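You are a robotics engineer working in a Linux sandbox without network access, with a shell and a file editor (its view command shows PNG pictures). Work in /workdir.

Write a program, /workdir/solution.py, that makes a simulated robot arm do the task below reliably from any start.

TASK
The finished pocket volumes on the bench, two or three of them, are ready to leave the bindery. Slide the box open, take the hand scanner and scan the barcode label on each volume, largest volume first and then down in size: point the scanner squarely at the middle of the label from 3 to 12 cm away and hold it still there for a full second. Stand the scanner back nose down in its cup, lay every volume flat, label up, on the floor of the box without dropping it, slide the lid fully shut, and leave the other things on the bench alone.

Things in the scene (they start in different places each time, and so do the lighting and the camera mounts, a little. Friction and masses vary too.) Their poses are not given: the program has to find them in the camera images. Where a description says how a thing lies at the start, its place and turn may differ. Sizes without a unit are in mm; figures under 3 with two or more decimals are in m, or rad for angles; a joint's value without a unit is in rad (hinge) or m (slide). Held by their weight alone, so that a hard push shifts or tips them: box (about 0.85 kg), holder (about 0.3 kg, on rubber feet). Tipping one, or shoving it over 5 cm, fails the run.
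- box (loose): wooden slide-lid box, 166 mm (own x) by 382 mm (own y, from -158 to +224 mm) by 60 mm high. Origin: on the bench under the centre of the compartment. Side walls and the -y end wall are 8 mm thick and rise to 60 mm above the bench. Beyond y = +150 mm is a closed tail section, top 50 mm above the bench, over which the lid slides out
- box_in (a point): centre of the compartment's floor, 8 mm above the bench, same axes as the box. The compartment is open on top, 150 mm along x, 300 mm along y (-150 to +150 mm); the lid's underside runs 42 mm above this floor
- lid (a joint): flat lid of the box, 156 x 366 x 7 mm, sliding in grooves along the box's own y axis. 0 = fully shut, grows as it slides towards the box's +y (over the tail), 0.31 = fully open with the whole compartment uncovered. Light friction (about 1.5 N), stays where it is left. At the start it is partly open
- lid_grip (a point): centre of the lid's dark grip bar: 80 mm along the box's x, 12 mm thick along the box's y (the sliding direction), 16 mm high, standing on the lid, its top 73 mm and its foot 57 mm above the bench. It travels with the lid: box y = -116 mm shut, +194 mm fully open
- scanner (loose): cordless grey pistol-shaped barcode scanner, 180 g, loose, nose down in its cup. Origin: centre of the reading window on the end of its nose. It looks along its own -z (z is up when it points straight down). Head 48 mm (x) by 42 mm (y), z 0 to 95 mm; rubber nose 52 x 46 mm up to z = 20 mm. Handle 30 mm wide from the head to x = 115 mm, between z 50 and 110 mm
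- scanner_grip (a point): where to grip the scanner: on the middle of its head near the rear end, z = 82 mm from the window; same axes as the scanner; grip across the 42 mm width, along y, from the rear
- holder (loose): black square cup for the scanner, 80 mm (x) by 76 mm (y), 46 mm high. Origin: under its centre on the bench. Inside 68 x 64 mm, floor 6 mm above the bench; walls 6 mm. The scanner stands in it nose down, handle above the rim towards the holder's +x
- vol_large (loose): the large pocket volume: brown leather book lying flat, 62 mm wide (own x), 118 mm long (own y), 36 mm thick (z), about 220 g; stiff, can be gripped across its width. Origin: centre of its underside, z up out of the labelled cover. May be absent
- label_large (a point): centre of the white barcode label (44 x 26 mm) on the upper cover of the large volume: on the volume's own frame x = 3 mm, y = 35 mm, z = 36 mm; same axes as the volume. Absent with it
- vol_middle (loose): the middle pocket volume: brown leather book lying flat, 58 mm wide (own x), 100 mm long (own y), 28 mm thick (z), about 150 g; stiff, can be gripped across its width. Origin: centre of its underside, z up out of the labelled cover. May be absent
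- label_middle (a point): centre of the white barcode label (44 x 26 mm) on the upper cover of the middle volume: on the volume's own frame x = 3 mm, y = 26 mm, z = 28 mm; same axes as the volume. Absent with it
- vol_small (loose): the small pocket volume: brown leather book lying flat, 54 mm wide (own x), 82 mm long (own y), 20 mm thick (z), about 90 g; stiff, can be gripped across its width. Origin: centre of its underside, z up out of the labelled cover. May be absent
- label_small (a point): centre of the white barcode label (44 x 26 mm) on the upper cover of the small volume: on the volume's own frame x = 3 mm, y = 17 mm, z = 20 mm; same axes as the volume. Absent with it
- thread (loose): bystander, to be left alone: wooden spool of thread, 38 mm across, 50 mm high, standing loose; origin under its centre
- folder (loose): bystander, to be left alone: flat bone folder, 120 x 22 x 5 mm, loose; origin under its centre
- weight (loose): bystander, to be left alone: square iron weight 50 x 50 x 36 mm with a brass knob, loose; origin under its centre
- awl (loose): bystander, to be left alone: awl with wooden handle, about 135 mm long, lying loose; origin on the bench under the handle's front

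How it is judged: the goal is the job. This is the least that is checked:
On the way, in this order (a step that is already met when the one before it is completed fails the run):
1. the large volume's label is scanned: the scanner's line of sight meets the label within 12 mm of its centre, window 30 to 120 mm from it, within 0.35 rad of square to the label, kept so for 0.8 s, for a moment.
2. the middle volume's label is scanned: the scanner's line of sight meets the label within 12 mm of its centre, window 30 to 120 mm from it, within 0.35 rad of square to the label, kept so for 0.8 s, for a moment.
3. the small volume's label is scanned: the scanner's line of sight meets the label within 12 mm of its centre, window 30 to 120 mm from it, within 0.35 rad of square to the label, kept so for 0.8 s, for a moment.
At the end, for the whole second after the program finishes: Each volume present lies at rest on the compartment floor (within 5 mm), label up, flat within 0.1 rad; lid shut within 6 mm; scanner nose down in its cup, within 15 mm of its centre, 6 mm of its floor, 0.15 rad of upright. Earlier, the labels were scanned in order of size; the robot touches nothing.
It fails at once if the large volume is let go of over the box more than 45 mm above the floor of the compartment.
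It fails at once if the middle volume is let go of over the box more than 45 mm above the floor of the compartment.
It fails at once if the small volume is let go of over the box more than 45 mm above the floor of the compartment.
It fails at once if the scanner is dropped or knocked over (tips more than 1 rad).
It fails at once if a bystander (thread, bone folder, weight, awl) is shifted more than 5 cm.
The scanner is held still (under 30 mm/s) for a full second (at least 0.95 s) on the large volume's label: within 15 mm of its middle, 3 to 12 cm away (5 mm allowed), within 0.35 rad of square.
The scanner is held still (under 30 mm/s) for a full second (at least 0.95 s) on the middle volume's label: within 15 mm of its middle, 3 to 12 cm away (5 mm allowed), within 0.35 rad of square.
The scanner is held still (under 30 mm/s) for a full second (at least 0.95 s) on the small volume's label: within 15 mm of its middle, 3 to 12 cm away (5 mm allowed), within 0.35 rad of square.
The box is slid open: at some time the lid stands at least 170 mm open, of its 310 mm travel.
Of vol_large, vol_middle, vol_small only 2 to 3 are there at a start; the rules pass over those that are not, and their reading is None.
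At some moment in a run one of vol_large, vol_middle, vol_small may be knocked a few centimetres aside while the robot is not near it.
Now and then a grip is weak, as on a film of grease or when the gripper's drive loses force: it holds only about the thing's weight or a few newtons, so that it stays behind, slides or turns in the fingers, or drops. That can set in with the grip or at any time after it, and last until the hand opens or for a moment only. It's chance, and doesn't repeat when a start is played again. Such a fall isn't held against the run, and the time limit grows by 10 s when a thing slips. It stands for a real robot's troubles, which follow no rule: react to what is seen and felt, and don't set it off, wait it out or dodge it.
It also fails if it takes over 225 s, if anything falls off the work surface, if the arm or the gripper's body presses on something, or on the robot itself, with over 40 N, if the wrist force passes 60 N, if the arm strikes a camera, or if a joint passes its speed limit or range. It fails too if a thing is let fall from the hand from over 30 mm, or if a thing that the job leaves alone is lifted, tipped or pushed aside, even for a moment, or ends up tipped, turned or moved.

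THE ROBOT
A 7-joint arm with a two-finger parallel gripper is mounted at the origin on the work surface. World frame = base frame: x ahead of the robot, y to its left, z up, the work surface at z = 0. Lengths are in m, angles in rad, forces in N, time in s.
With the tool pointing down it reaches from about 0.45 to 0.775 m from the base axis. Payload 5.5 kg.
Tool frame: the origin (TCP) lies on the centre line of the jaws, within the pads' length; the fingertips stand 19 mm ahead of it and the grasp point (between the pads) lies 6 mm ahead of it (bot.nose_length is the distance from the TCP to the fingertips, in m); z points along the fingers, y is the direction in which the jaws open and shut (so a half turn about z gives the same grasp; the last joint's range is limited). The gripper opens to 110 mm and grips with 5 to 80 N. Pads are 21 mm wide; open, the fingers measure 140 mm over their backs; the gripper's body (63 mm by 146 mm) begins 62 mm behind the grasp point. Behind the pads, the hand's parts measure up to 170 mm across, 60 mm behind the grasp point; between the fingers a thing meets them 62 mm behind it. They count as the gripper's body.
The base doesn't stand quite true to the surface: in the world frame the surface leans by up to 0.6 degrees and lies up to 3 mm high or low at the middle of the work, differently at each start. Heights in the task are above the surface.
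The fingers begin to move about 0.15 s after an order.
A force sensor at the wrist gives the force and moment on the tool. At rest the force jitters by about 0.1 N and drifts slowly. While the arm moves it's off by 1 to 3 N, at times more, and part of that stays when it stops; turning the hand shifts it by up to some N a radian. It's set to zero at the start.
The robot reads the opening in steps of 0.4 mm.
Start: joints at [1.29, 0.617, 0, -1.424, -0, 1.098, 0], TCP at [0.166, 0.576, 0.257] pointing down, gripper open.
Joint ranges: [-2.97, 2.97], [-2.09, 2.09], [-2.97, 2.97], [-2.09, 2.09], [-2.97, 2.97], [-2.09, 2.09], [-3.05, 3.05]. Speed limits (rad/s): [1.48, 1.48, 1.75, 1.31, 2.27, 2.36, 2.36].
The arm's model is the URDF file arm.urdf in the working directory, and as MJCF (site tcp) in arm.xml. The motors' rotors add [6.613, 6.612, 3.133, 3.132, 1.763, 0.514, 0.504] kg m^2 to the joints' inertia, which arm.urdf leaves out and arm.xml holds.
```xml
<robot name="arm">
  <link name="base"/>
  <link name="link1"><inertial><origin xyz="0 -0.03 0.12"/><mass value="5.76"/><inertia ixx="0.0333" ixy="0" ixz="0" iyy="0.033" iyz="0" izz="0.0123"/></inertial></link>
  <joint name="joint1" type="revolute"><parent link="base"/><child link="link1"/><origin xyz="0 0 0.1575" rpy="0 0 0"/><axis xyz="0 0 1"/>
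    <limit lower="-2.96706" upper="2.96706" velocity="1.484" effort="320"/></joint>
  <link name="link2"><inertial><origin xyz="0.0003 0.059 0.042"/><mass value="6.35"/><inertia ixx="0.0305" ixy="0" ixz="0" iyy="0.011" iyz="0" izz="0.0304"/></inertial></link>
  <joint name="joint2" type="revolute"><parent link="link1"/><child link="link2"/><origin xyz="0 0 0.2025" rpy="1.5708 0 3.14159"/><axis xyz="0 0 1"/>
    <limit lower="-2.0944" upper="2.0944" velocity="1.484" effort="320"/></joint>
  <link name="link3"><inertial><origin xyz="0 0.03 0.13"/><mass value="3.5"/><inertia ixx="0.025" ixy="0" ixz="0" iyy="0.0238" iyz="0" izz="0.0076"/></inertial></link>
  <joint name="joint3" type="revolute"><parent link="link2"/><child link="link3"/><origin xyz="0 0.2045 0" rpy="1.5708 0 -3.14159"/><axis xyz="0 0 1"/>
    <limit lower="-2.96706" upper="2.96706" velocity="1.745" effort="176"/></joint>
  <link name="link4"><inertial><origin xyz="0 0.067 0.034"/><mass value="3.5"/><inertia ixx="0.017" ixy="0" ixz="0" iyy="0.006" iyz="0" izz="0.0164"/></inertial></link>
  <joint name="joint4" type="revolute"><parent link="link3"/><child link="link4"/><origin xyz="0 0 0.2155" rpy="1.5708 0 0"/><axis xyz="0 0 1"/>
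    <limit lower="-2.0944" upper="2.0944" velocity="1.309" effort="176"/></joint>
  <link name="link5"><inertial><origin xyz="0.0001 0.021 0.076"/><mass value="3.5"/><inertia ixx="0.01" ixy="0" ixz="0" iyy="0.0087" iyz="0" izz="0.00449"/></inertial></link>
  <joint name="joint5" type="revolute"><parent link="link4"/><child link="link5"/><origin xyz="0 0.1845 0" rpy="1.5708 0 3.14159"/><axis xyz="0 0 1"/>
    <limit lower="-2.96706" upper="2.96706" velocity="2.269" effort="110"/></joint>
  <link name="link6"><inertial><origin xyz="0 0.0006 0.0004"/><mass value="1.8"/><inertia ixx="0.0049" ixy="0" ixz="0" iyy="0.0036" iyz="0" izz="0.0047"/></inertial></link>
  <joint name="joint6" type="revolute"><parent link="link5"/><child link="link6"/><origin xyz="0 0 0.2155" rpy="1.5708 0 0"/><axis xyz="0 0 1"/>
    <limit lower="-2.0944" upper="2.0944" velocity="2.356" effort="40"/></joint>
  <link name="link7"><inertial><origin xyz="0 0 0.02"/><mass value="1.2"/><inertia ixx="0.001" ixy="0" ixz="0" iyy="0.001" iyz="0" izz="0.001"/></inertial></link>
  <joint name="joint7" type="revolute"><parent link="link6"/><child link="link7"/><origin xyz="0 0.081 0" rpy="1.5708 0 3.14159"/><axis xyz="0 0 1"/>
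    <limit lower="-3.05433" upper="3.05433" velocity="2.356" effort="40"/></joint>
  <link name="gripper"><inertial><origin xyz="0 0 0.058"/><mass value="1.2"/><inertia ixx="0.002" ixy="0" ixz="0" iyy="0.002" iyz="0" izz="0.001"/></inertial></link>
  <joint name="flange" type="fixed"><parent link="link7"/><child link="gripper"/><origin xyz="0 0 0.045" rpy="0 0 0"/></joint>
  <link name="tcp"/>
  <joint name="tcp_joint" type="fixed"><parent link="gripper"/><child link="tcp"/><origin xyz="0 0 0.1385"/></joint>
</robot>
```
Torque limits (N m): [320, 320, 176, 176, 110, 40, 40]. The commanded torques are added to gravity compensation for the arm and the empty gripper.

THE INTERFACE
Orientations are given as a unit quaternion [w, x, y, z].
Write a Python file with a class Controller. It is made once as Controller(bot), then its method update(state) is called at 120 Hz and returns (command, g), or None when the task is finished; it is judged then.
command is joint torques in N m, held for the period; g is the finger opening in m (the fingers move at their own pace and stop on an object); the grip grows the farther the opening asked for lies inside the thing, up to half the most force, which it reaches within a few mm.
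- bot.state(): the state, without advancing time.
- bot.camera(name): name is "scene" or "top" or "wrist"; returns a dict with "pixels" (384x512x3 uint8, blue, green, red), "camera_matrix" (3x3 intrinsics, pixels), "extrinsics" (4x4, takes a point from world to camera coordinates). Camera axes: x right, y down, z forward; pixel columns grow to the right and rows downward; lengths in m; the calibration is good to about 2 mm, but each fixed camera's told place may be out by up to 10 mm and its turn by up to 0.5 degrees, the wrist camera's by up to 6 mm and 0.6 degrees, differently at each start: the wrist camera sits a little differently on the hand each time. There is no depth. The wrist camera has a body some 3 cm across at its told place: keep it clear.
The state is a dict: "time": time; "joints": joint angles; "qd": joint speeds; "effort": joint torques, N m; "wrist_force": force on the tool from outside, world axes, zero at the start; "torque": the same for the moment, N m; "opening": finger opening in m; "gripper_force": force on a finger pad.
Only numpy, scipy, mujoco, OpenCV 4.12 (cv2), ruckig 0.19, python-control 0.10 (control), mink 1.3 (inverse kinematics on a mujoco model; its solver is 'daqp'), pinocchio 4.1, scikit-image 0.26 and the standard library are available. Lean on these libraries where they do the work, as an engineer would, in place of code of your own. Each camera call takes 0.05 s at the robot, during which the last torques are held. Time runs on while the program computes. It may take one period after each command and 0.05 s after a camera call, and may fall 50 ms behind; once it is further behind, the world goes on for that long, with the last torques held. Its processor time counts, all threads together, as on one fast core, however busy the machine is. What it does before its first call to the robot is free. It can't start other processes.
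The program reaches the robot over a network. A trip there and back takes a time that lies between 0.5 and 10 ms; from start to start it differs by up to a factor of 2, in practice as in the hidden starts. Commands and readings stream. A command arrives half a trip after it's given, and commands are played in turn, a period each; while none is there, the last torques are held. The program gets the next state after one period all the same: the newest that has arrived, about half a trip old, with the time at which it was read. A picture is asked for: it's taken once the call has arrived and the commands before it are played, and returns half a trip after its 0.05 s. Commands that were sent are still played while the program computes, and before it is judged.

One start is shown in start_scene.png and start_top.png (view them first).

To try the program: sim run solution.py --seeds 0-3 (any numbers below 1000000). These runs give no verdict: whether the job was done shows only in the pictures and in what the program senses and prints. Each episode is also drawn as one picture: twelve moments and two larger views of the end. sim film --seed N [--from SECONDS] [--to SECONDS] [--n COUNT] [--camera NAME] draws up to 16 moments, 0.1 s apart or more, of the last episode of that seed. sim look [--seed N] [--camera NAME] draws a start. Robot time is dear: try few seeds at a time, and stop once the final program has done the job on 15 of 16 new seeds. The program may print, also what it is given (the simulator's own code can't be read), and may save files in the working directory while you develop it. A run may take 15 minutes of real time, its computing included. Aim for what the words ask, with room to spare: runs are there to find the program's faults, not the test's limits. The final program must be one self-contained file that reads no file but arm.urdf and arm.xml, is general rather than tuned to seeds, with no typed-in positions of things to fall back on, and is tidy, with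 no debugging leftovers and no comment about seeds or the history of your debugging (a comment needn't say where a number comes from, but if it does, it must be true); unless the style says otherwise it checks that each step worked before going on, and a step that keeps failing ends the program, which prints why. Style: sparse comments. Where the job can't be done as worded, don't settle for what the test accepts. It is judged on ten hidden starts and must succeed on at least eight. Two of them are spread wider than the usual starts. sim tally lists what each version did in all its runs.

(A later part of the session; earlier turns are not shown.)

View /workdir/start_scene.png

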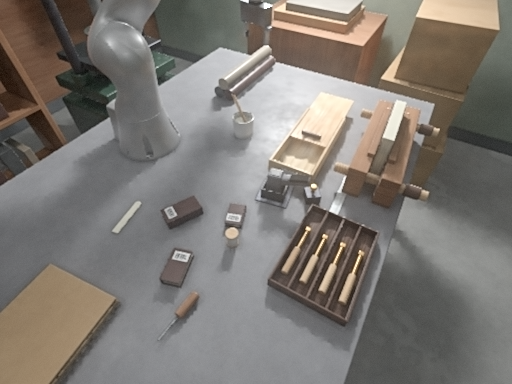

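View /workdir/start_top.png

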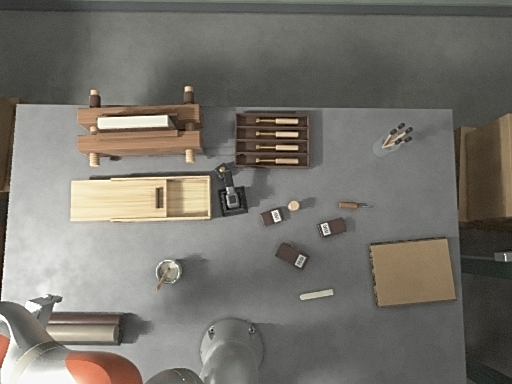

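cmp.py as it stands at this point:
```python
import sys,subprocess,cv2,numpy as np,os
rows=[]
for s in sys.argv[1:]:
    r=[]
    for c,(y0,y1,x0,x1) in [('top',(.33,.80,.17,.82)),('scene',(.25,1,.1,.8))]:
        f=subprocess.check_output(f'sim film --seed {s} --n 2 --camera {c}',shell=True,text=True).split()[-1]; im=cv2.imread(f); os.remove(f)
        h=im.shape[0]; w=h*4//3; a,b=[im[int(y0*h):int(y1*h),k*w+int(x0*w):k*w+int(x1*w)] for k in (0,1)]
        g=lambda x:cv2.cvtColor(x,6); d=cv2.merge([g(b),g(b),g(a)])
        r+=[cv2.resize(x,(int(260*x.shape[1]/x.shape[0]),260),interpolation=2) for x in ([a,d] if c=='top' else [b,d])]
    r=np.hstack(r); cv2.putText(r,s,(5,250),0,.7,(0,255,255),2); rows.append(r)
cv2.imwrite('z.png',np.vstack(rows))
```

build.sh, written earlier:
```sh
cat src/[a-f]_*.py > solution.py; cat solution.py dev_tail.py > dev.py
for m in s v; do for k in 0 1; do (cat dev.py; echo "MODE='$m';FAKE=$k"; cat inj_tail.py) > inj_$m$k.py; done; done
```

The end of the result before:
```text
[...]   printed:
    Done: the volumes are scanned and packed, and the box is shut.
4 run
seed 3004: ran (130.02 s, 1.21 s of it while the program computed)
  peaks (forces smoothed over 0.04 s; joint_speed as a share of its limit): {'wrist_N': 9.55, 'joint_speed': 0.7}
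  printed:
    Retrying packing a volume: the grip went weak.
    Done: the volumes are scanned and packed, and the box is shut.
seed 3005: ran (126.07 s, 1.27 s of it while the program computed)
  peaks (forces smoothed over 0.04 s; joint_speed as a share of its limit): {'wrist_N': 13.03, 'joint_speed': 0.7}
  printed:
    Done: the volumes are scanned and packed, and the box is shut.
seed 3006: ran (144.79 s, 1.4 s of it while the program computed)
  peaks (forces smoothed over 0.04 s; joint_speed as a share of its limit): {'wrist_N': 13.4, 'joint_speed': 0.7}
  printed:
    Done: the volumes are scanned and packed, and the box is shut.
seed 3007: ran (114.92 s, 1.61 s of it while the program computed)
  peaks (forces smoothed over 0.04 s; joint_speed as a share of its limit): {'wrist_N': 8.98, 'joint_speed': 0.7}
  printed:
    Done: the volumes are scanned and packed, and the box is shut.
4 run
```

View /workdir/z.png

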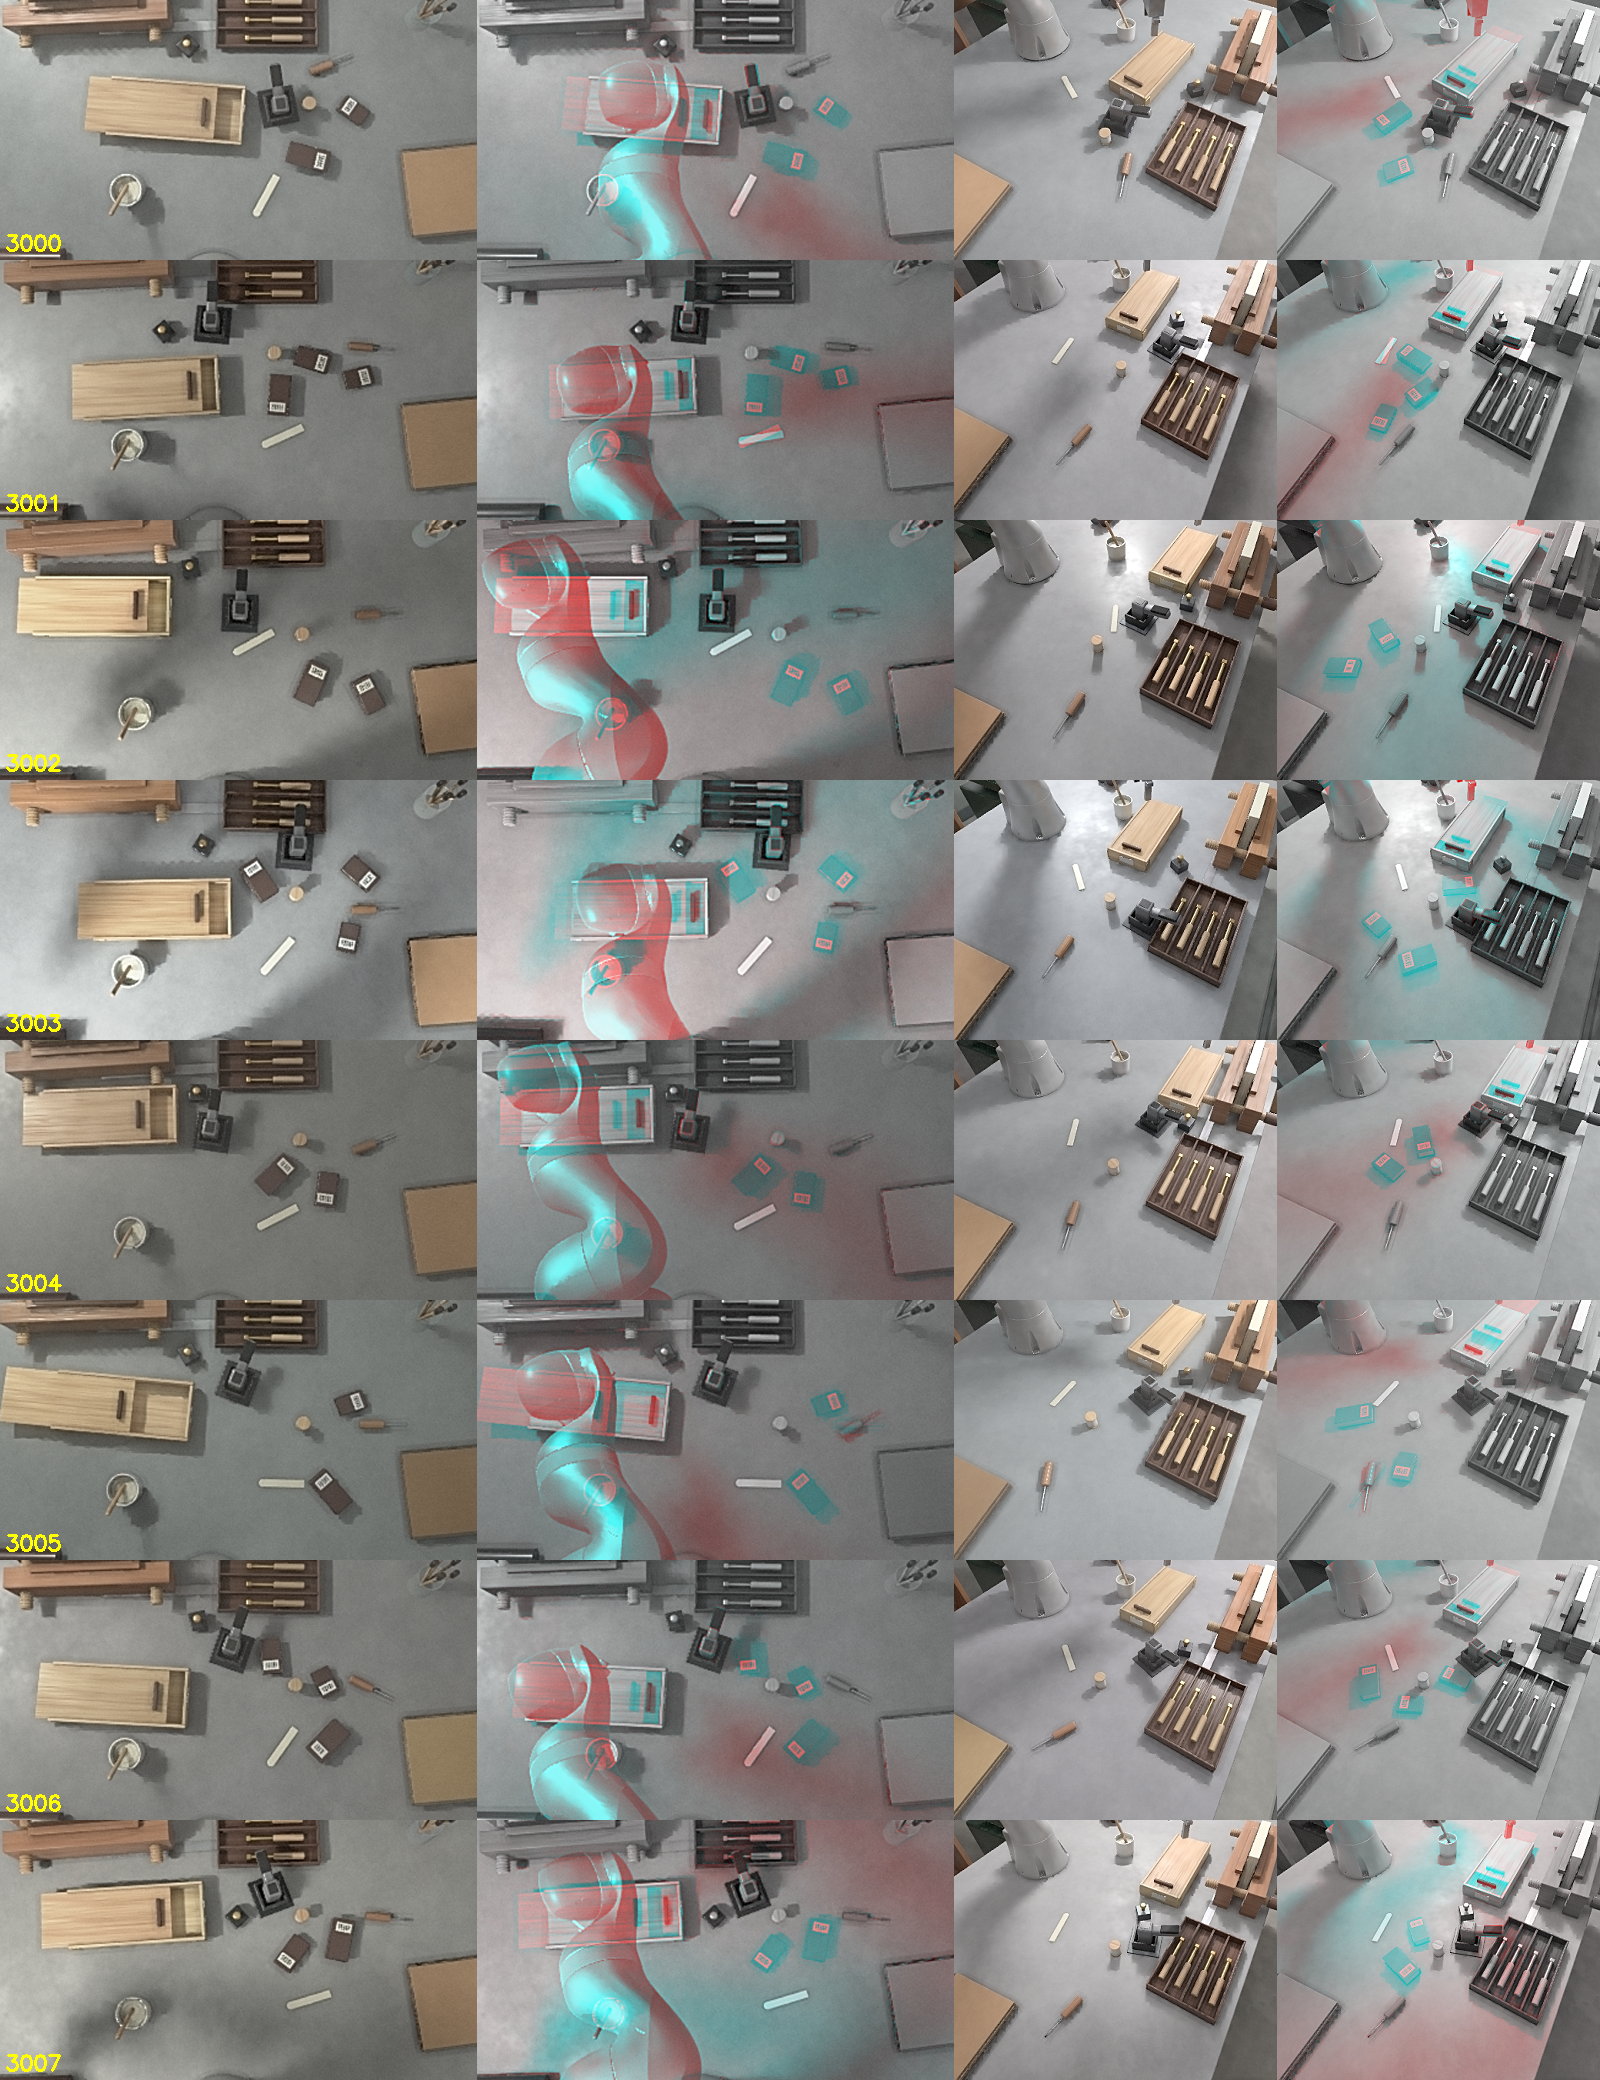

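```bash
cd /workdir; cat > when.py <<'EOF'
import sys,subprocess,cv2,numpy as np,os
def strip(s,a,b,box,cam='scene'):
    f=subprocess.check_output(f'sim film --seed {s} --from {a} --to {b} --n 16 --camera {cam}',shell=True,text=True).split()[-1]; im=cv2.imread(f); os.remove(f); o=[]
    for k in range(16):
        t=im[k//4*225:k//4*225+225,k%4*300:k%4*300+300][box[1]:box[1]+100,box[0]:box[0]+100]; t=cv2.resize(t,(200,200),interpolation=2); cv2.putText(t,'%d %.1f'%(s,a+(b-a)*k/15),(3,14),0,.5,(0,255,255)); o.append(t)
    return np.vstack([np.hstack(o[:8]),np.hstack(o[8:])])
cv2.imwrite('z.png',np.vstack([strip(*eval(a)) for a in sys.argv[1:]]))
EOF
python when.py "3001,0,120,(70,85)" "3005,0,120,(75,120)"
```

View /workdir/z.png

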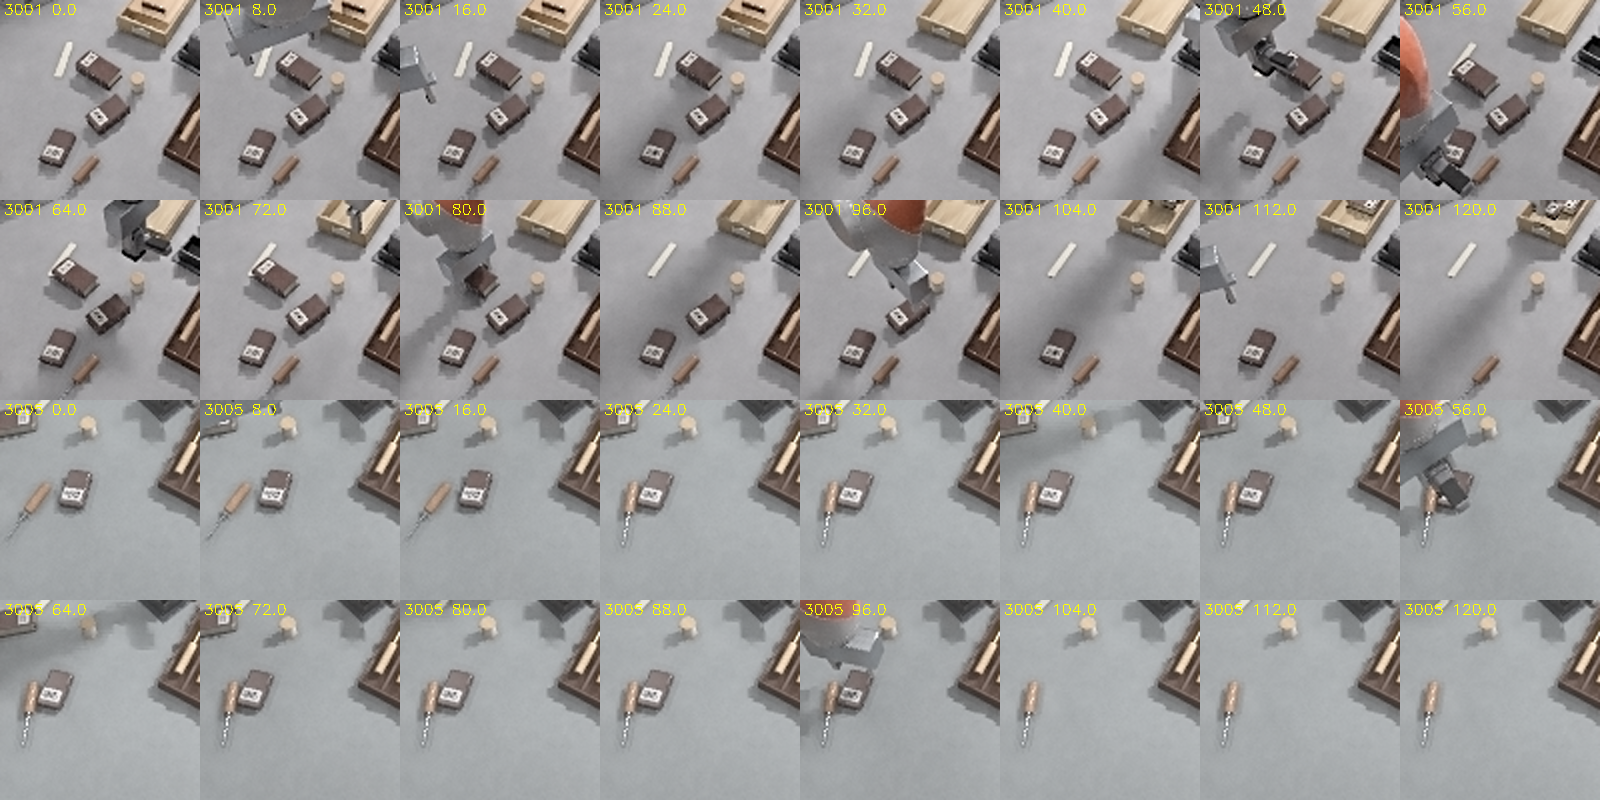

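```bash
cd /workdir; python when.py "3001,48,55.5,(70,85)" "3005,16,23.5,(75,120)"; cp z.png z2.png; sim run solution.py --seeds 3008-3011 | grep -v drawn;  sim run solution.py --seeds 3012-3015 | grep -v drawn; python cmp.py $(seq 3008 3015)
```

View /workdir/z2.png

View /workdir/z.png

```text
seed 3008: ran (119.18 s, 1.16 s of it while the program computed)
  peaks (forces smoothed over 0.04 s; joint_speed as a share of its limit): {'wrist_N': 14.84, 'joint_speed': 0.7}
  printed:
    Retrying scanning: the grip went weak.
    Done: the volumes are scanned and packed, and the box is shut.
seed 3009: ran (115.72 s, 1.31 s of it while the program computed)
  peaks (forces smoothed over 0.04 s; joint_speed as a share of its limit): {'wrist_N': 9.78, 'joint_speed': 0.7}
  printed:
    Done: the volumes are scanned and packed, and the box is shut.
seed 3010: ran (155.52 s, 1.97 s of it while the program computed)
  peaks (forces smoothed over 0.04 s; joint_speed as a share of its limit): {'wrist_N': 11.44, 'joint_speed': 0.7}
  printed:
    Retrying packing a volume: the grip went weak.
    Done: the volumes are scanned and packed, and the box is shut.
seed 3011: ran (115.16 s, 1.26 s of it while the program computed)
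  peaks (forces smoothed over 0.04 s; joint_speed as a share of its limit): {'wrist_N': 13.28, 'joint_speed': 0.7}
  printed:
    Done: the volumes are scanned and packed, and the box is shut.
4 run
seed 3012: ran (149.35 s, 1.2 s of it while the program computed)
  peaks (forces smoothed over 0.04 s; joint_speed as a share of its limit): {'wrist_N': 9.26, 'joint_speed': 0.7}
  printed:
    Done: the volumes are scanned and packed, and the box is shut.
seed 3013: ran (157.75 s, 1.29 s of it while the program computed)
  peaks (forces smoothed over 0.04 s; joint_speed as a share of its limit): {'wrist_N': 18.97, 'joint_speed': 0.7}
  printed:
    Retrying packing a volume: the grip went weak.
    Done: the volumes are scanned and packed, and the box is shut.
seed 3014: ran (147.71 s, 1.09 s of it while the program computed)
  peaks (forces smoothed over 0.04 s; joint_speed as a share of its limit): {'wrist_N': 9.58, 'joint_speed': 0.7}
  printed:
    Done: the volumes are scanned and packed, and the box is shut.
seed 3015: ran (146.14 s, 1.51 s of it while the program computed)
  peaks (forces smoothed over 0.04 s; joint_speed as a share of its limit): {'wrist_N': 12.18, 'joint_speed': 0.7}
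  printed:
    Done: the volumes are scanned and packed, and the box is shut.
4 run
```

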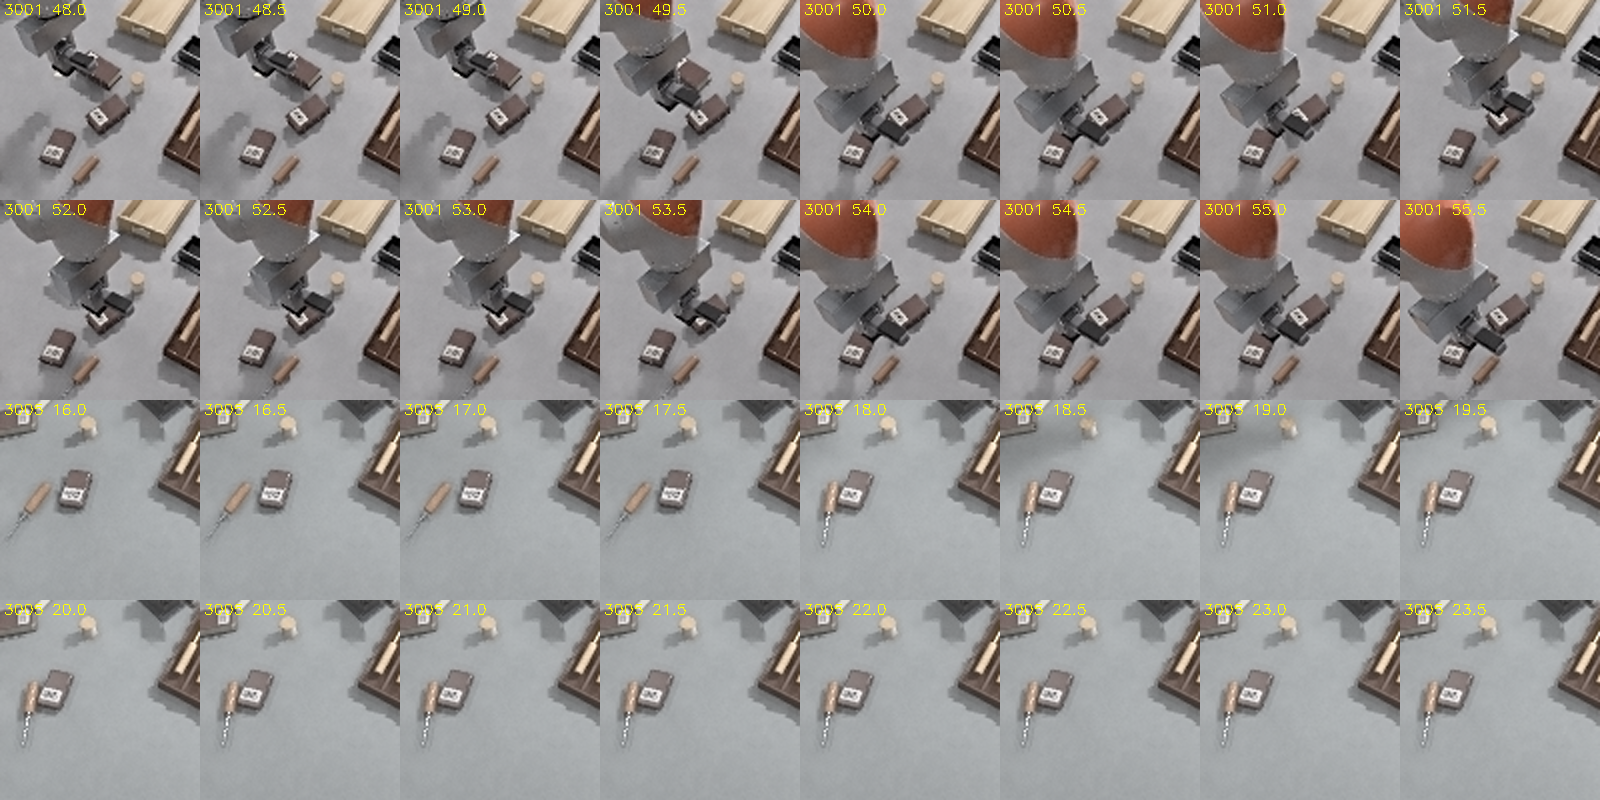

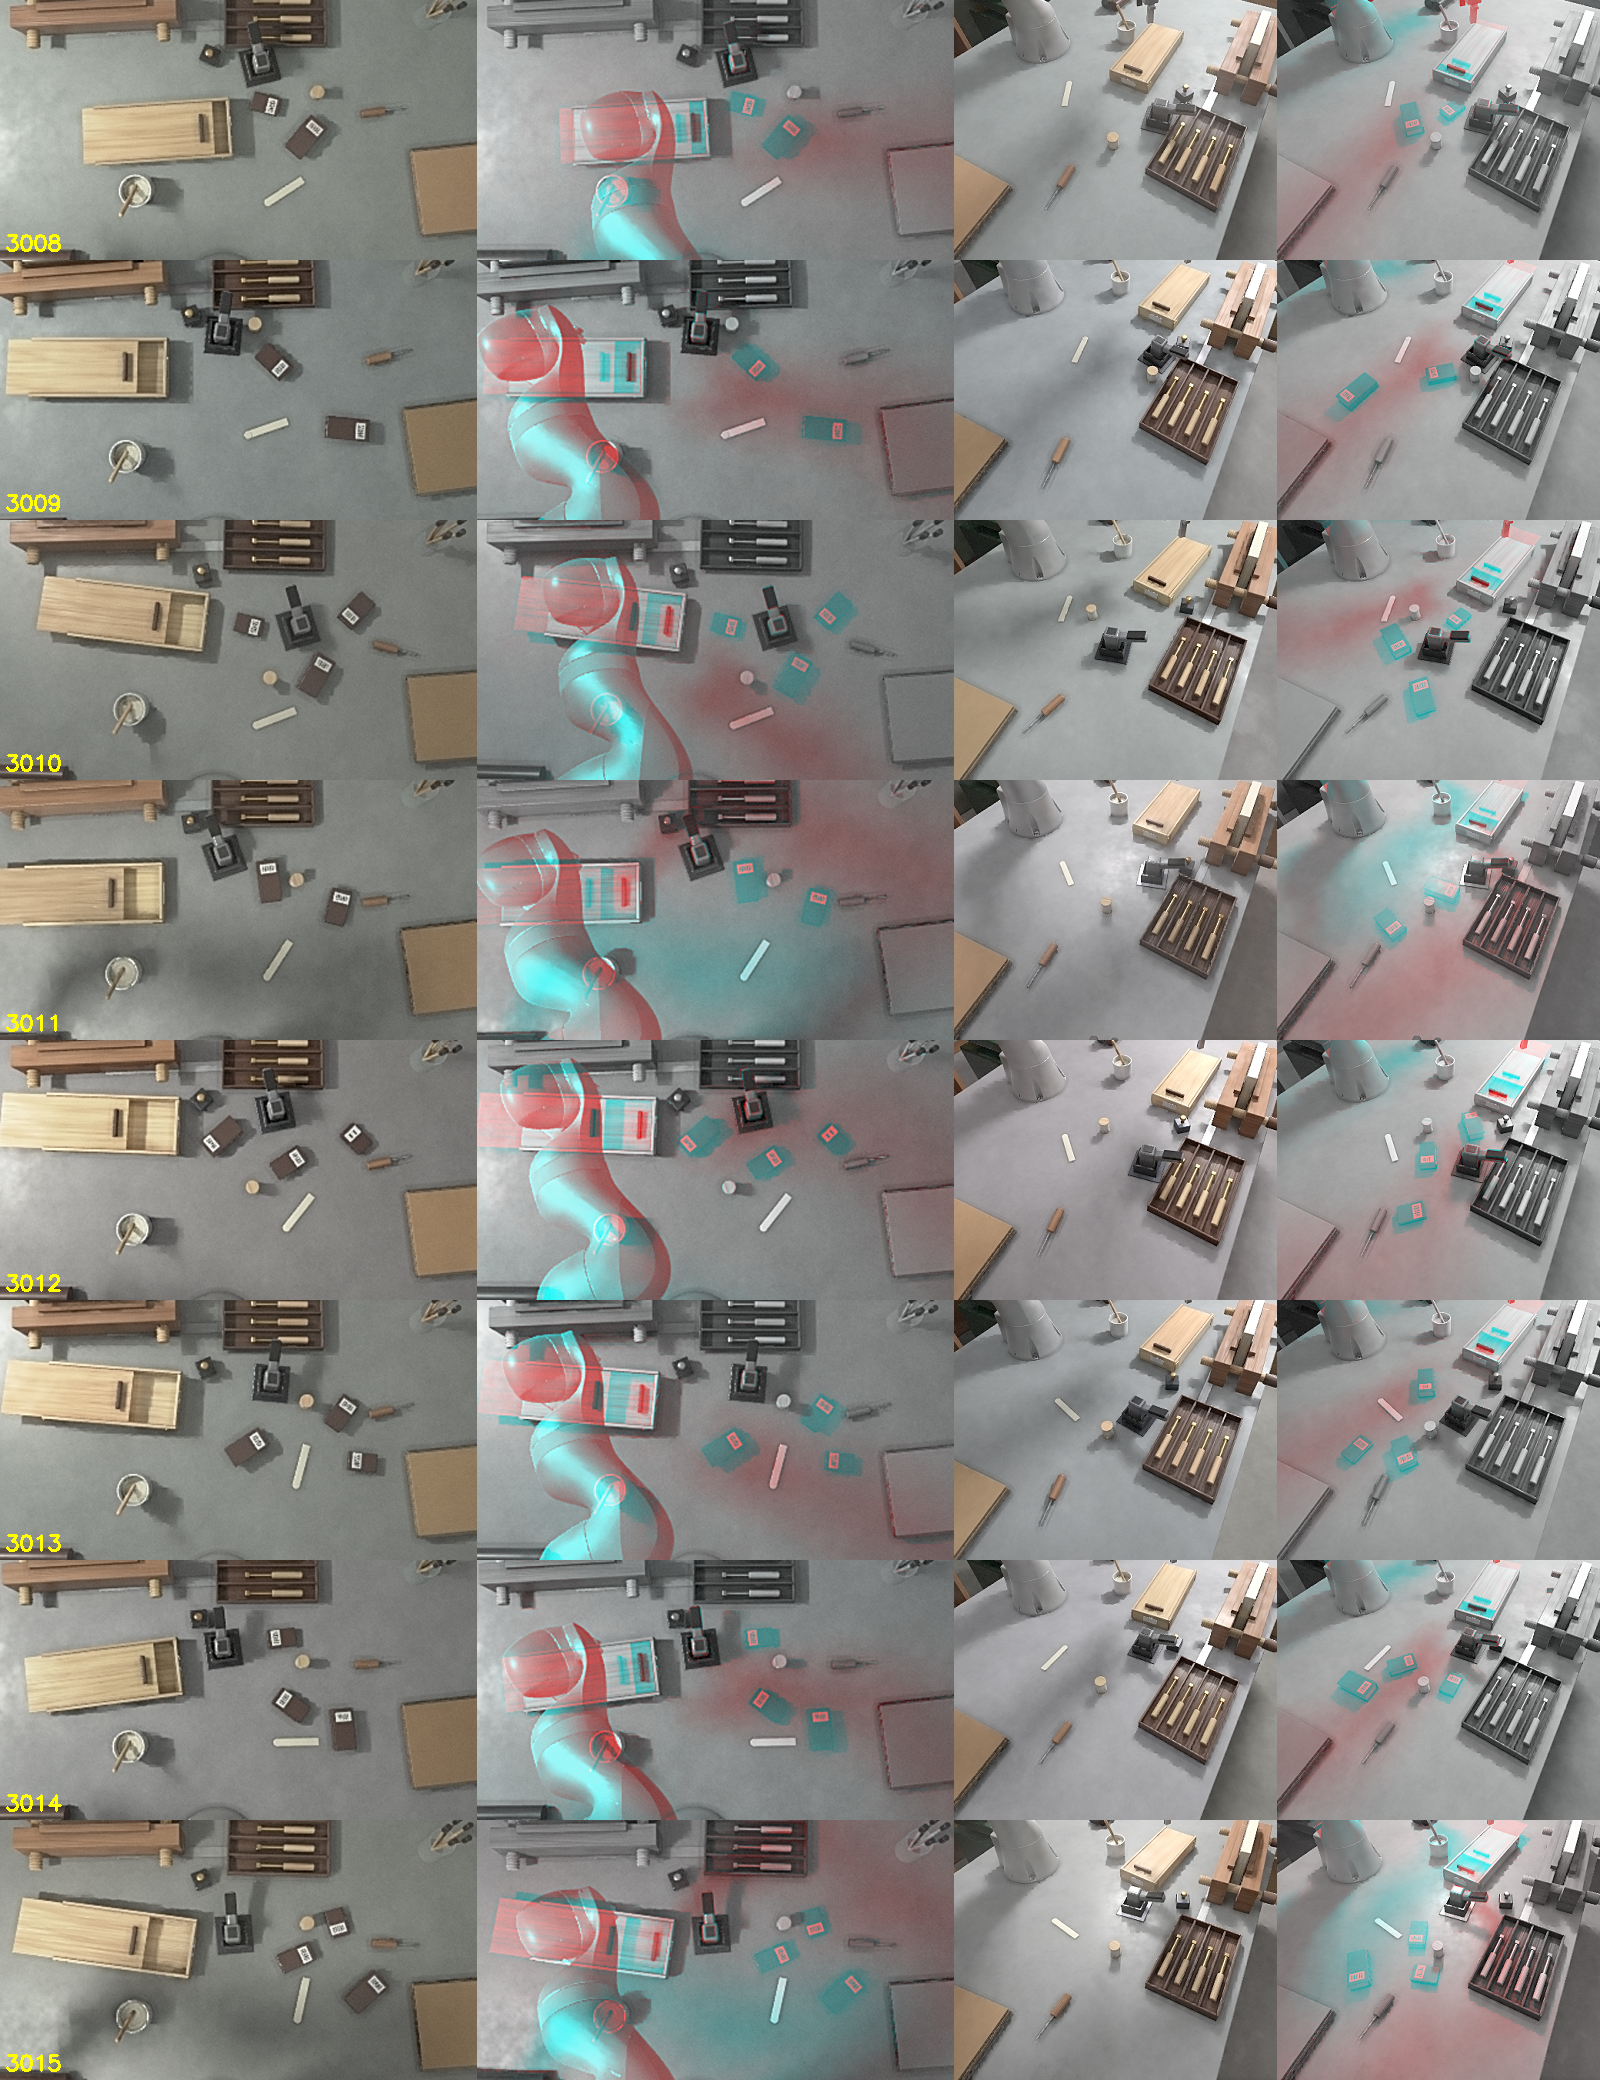

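```bash
cd /workdir; python - <<'EOF'
import subprocess,cv2,numpy as np,os
T=[119.41,142.64,121.39,150.3,130.02,126.07,144.79,114.92,119.18,115.72,155.52,115.16,149.35,157.75,147.71,146.14]; o=[]
for s,t in enumerate(T,3000):
    f=subprocess.check_output(f'sim film --seed {s} --from {t-14.6} --to {t-14} --n 2 --camera wrist',shell=True,text=True).split()[-1]; im=cv2.resize(cv2.imread(f)[:,:600],(400,300)); os.remove(f); cv2.putText(im,str(s),(5,20),0,.6,(0,255,255),2); o.append(im)
cv2.imwrite('z.png',np.vstack([np.hstack(o[i:i+4]) for i in range(0,16,4)]))
EOF
md5sum solution.py; sim tally; grep -n -i -E 'seed|debug|open\(|pickle' solution.py; grep -n '#' solution.py | grep -v -- '----'; mkdir -p development; mv t*.py a1.py pl.py gaps.py holds.py when.py cmp.py ed.py probe*.py dev*.py inj*.py build.sh src data looks m_*.png v?.png p.png z2.png development/; rm -rf __pycache__; mv z.png pics/packed_boxes.png; ls
```

View /workdir/pics/packed_boxes.png

```text
e5662b3d0f7fb8446265a4a542611dc8  solution.py
versions 1-2: 5 runs
version 3, dev.py: 1 runs, on seeds 1; peak wrist force 24 N, highest fall 0 mm, largest shift of a thing to be left alone 0 mm
version 4, dev.py: 4 runs, on seeds 1-4; peak wrist force 32 N, highest fall 0 mm, largest shift of a thing to be left alone 78 mm
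version 5, dev.py: 4 runs, on seeds 2-5; peak wrist force 14 N, highest fall 0 mm, largest shift of a thing to be left alone 0 mm
version 6, inj_s.py: 2 runs, on seeds 6-7; peak wrist force 42 N, highest fall 35 mm, largest shift of a thing to be left alone 2 mm
version 7, inj_v.py: 2 runs, on seeds 8,10; peak wrist force 12 N, highest fall 59 mm, largest shift of a thing to be left alone 0 mm
version 8, dev.py: 4 runs, on seeds 18,69,79,83; peak wrist force 16 N, highest fall 1 mm, largest shift of a thing to be left alone 0 mm
version 9, inj_s1.py: 1 runs, on seeds 11; peak wrist force 18 N, highest fall 0 mm, largest shift of a thing to be left alone 0 mm
version 10, inj_v1.py: 1 runs, on seeds 12; peak wrist force 16 N, highest fall 0 mm, largest shift of a thing to be left alone 0 mm
version 11, inj_s0.py: 1 runs, on seeds 14; peak wrist force 17 N, highest fall 29 mm, largest shift of a thing to be left alone 19 mm
version 12, solution.py: 4 runs, on seeds 1000-1003; peak wrist force 14 N, highest fall 3 mm, largest shift of a thing to be left alone 0 mm
version 13, solution.py: 4 runs, on seeds 2000-2003; peak wrist force 16 N, highest fall 0 mm, largest shift of a thing to be left alone 0 mm
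version 14, solution.py as it stands: 16 runs, on seeds 3000-3015; peak wrist force 19 N, highest fall 3 mm, largest shift of a thing to be left alone 40 mm
165:# Rear panel, handle pad, head, handle and nose; rounded parts look a little smaller than they are.
174:# Standing on the bench or on a volume, propped on its handle, on either side and on its back.
298:    # Colour is blurred: it tells which edge it is, and brightness tells where it lies.
455:    # The bars of the code are edges too, but have no leather beside them.
830:            self.load = load  # the drift says nothing about the load
1138:            self.spin = 0.7 * (-1) ** attempt * (attempt > 1)  # a retry looks from another side
1295:        if tilt_of(fit.pose) < 0.12:  # propped on another thing, it would lean more
1507:        # A stiff arm would lift the box on a leaning bench and drag it along; bearing down pins it instead.
1668:            fixtures = [self.fixtures + (0, 0, z) for z in (0.05, 0.11)]  # their height is not known
arm.urdf
arm.xml
development
pics
solution.py
start_scene.png
start_top.png
```

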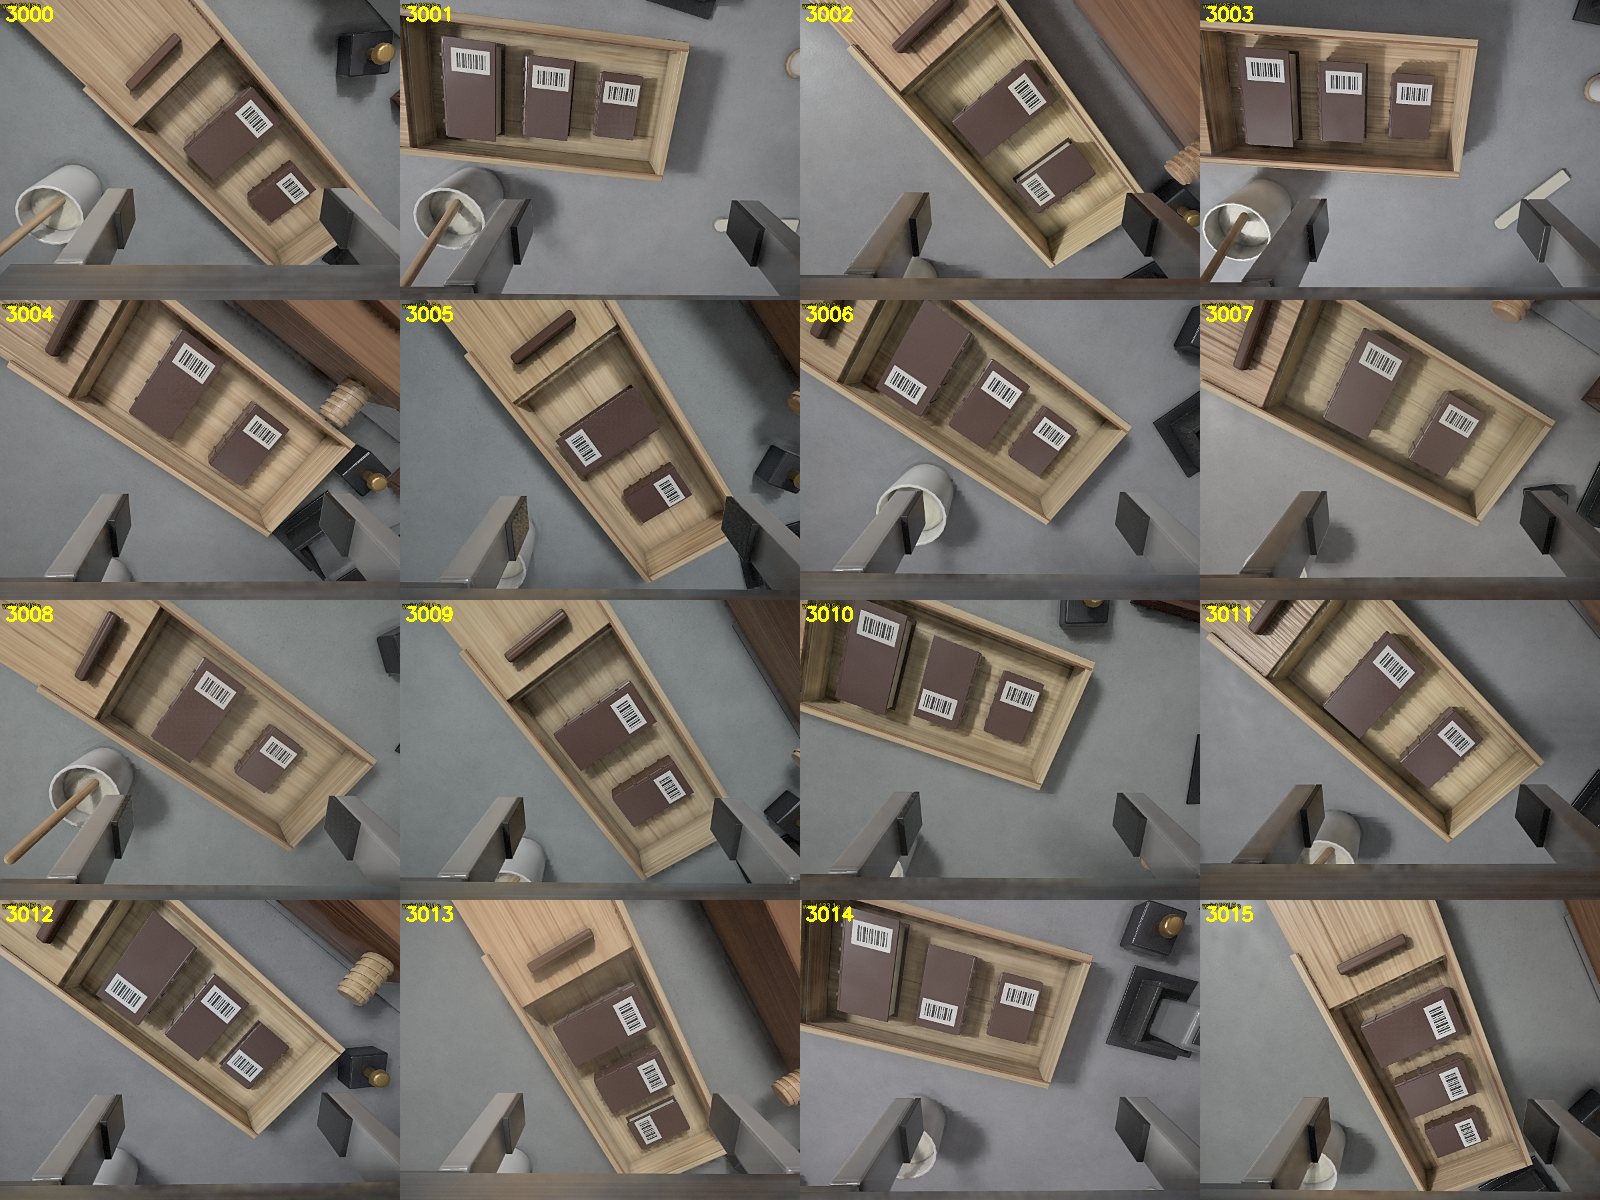

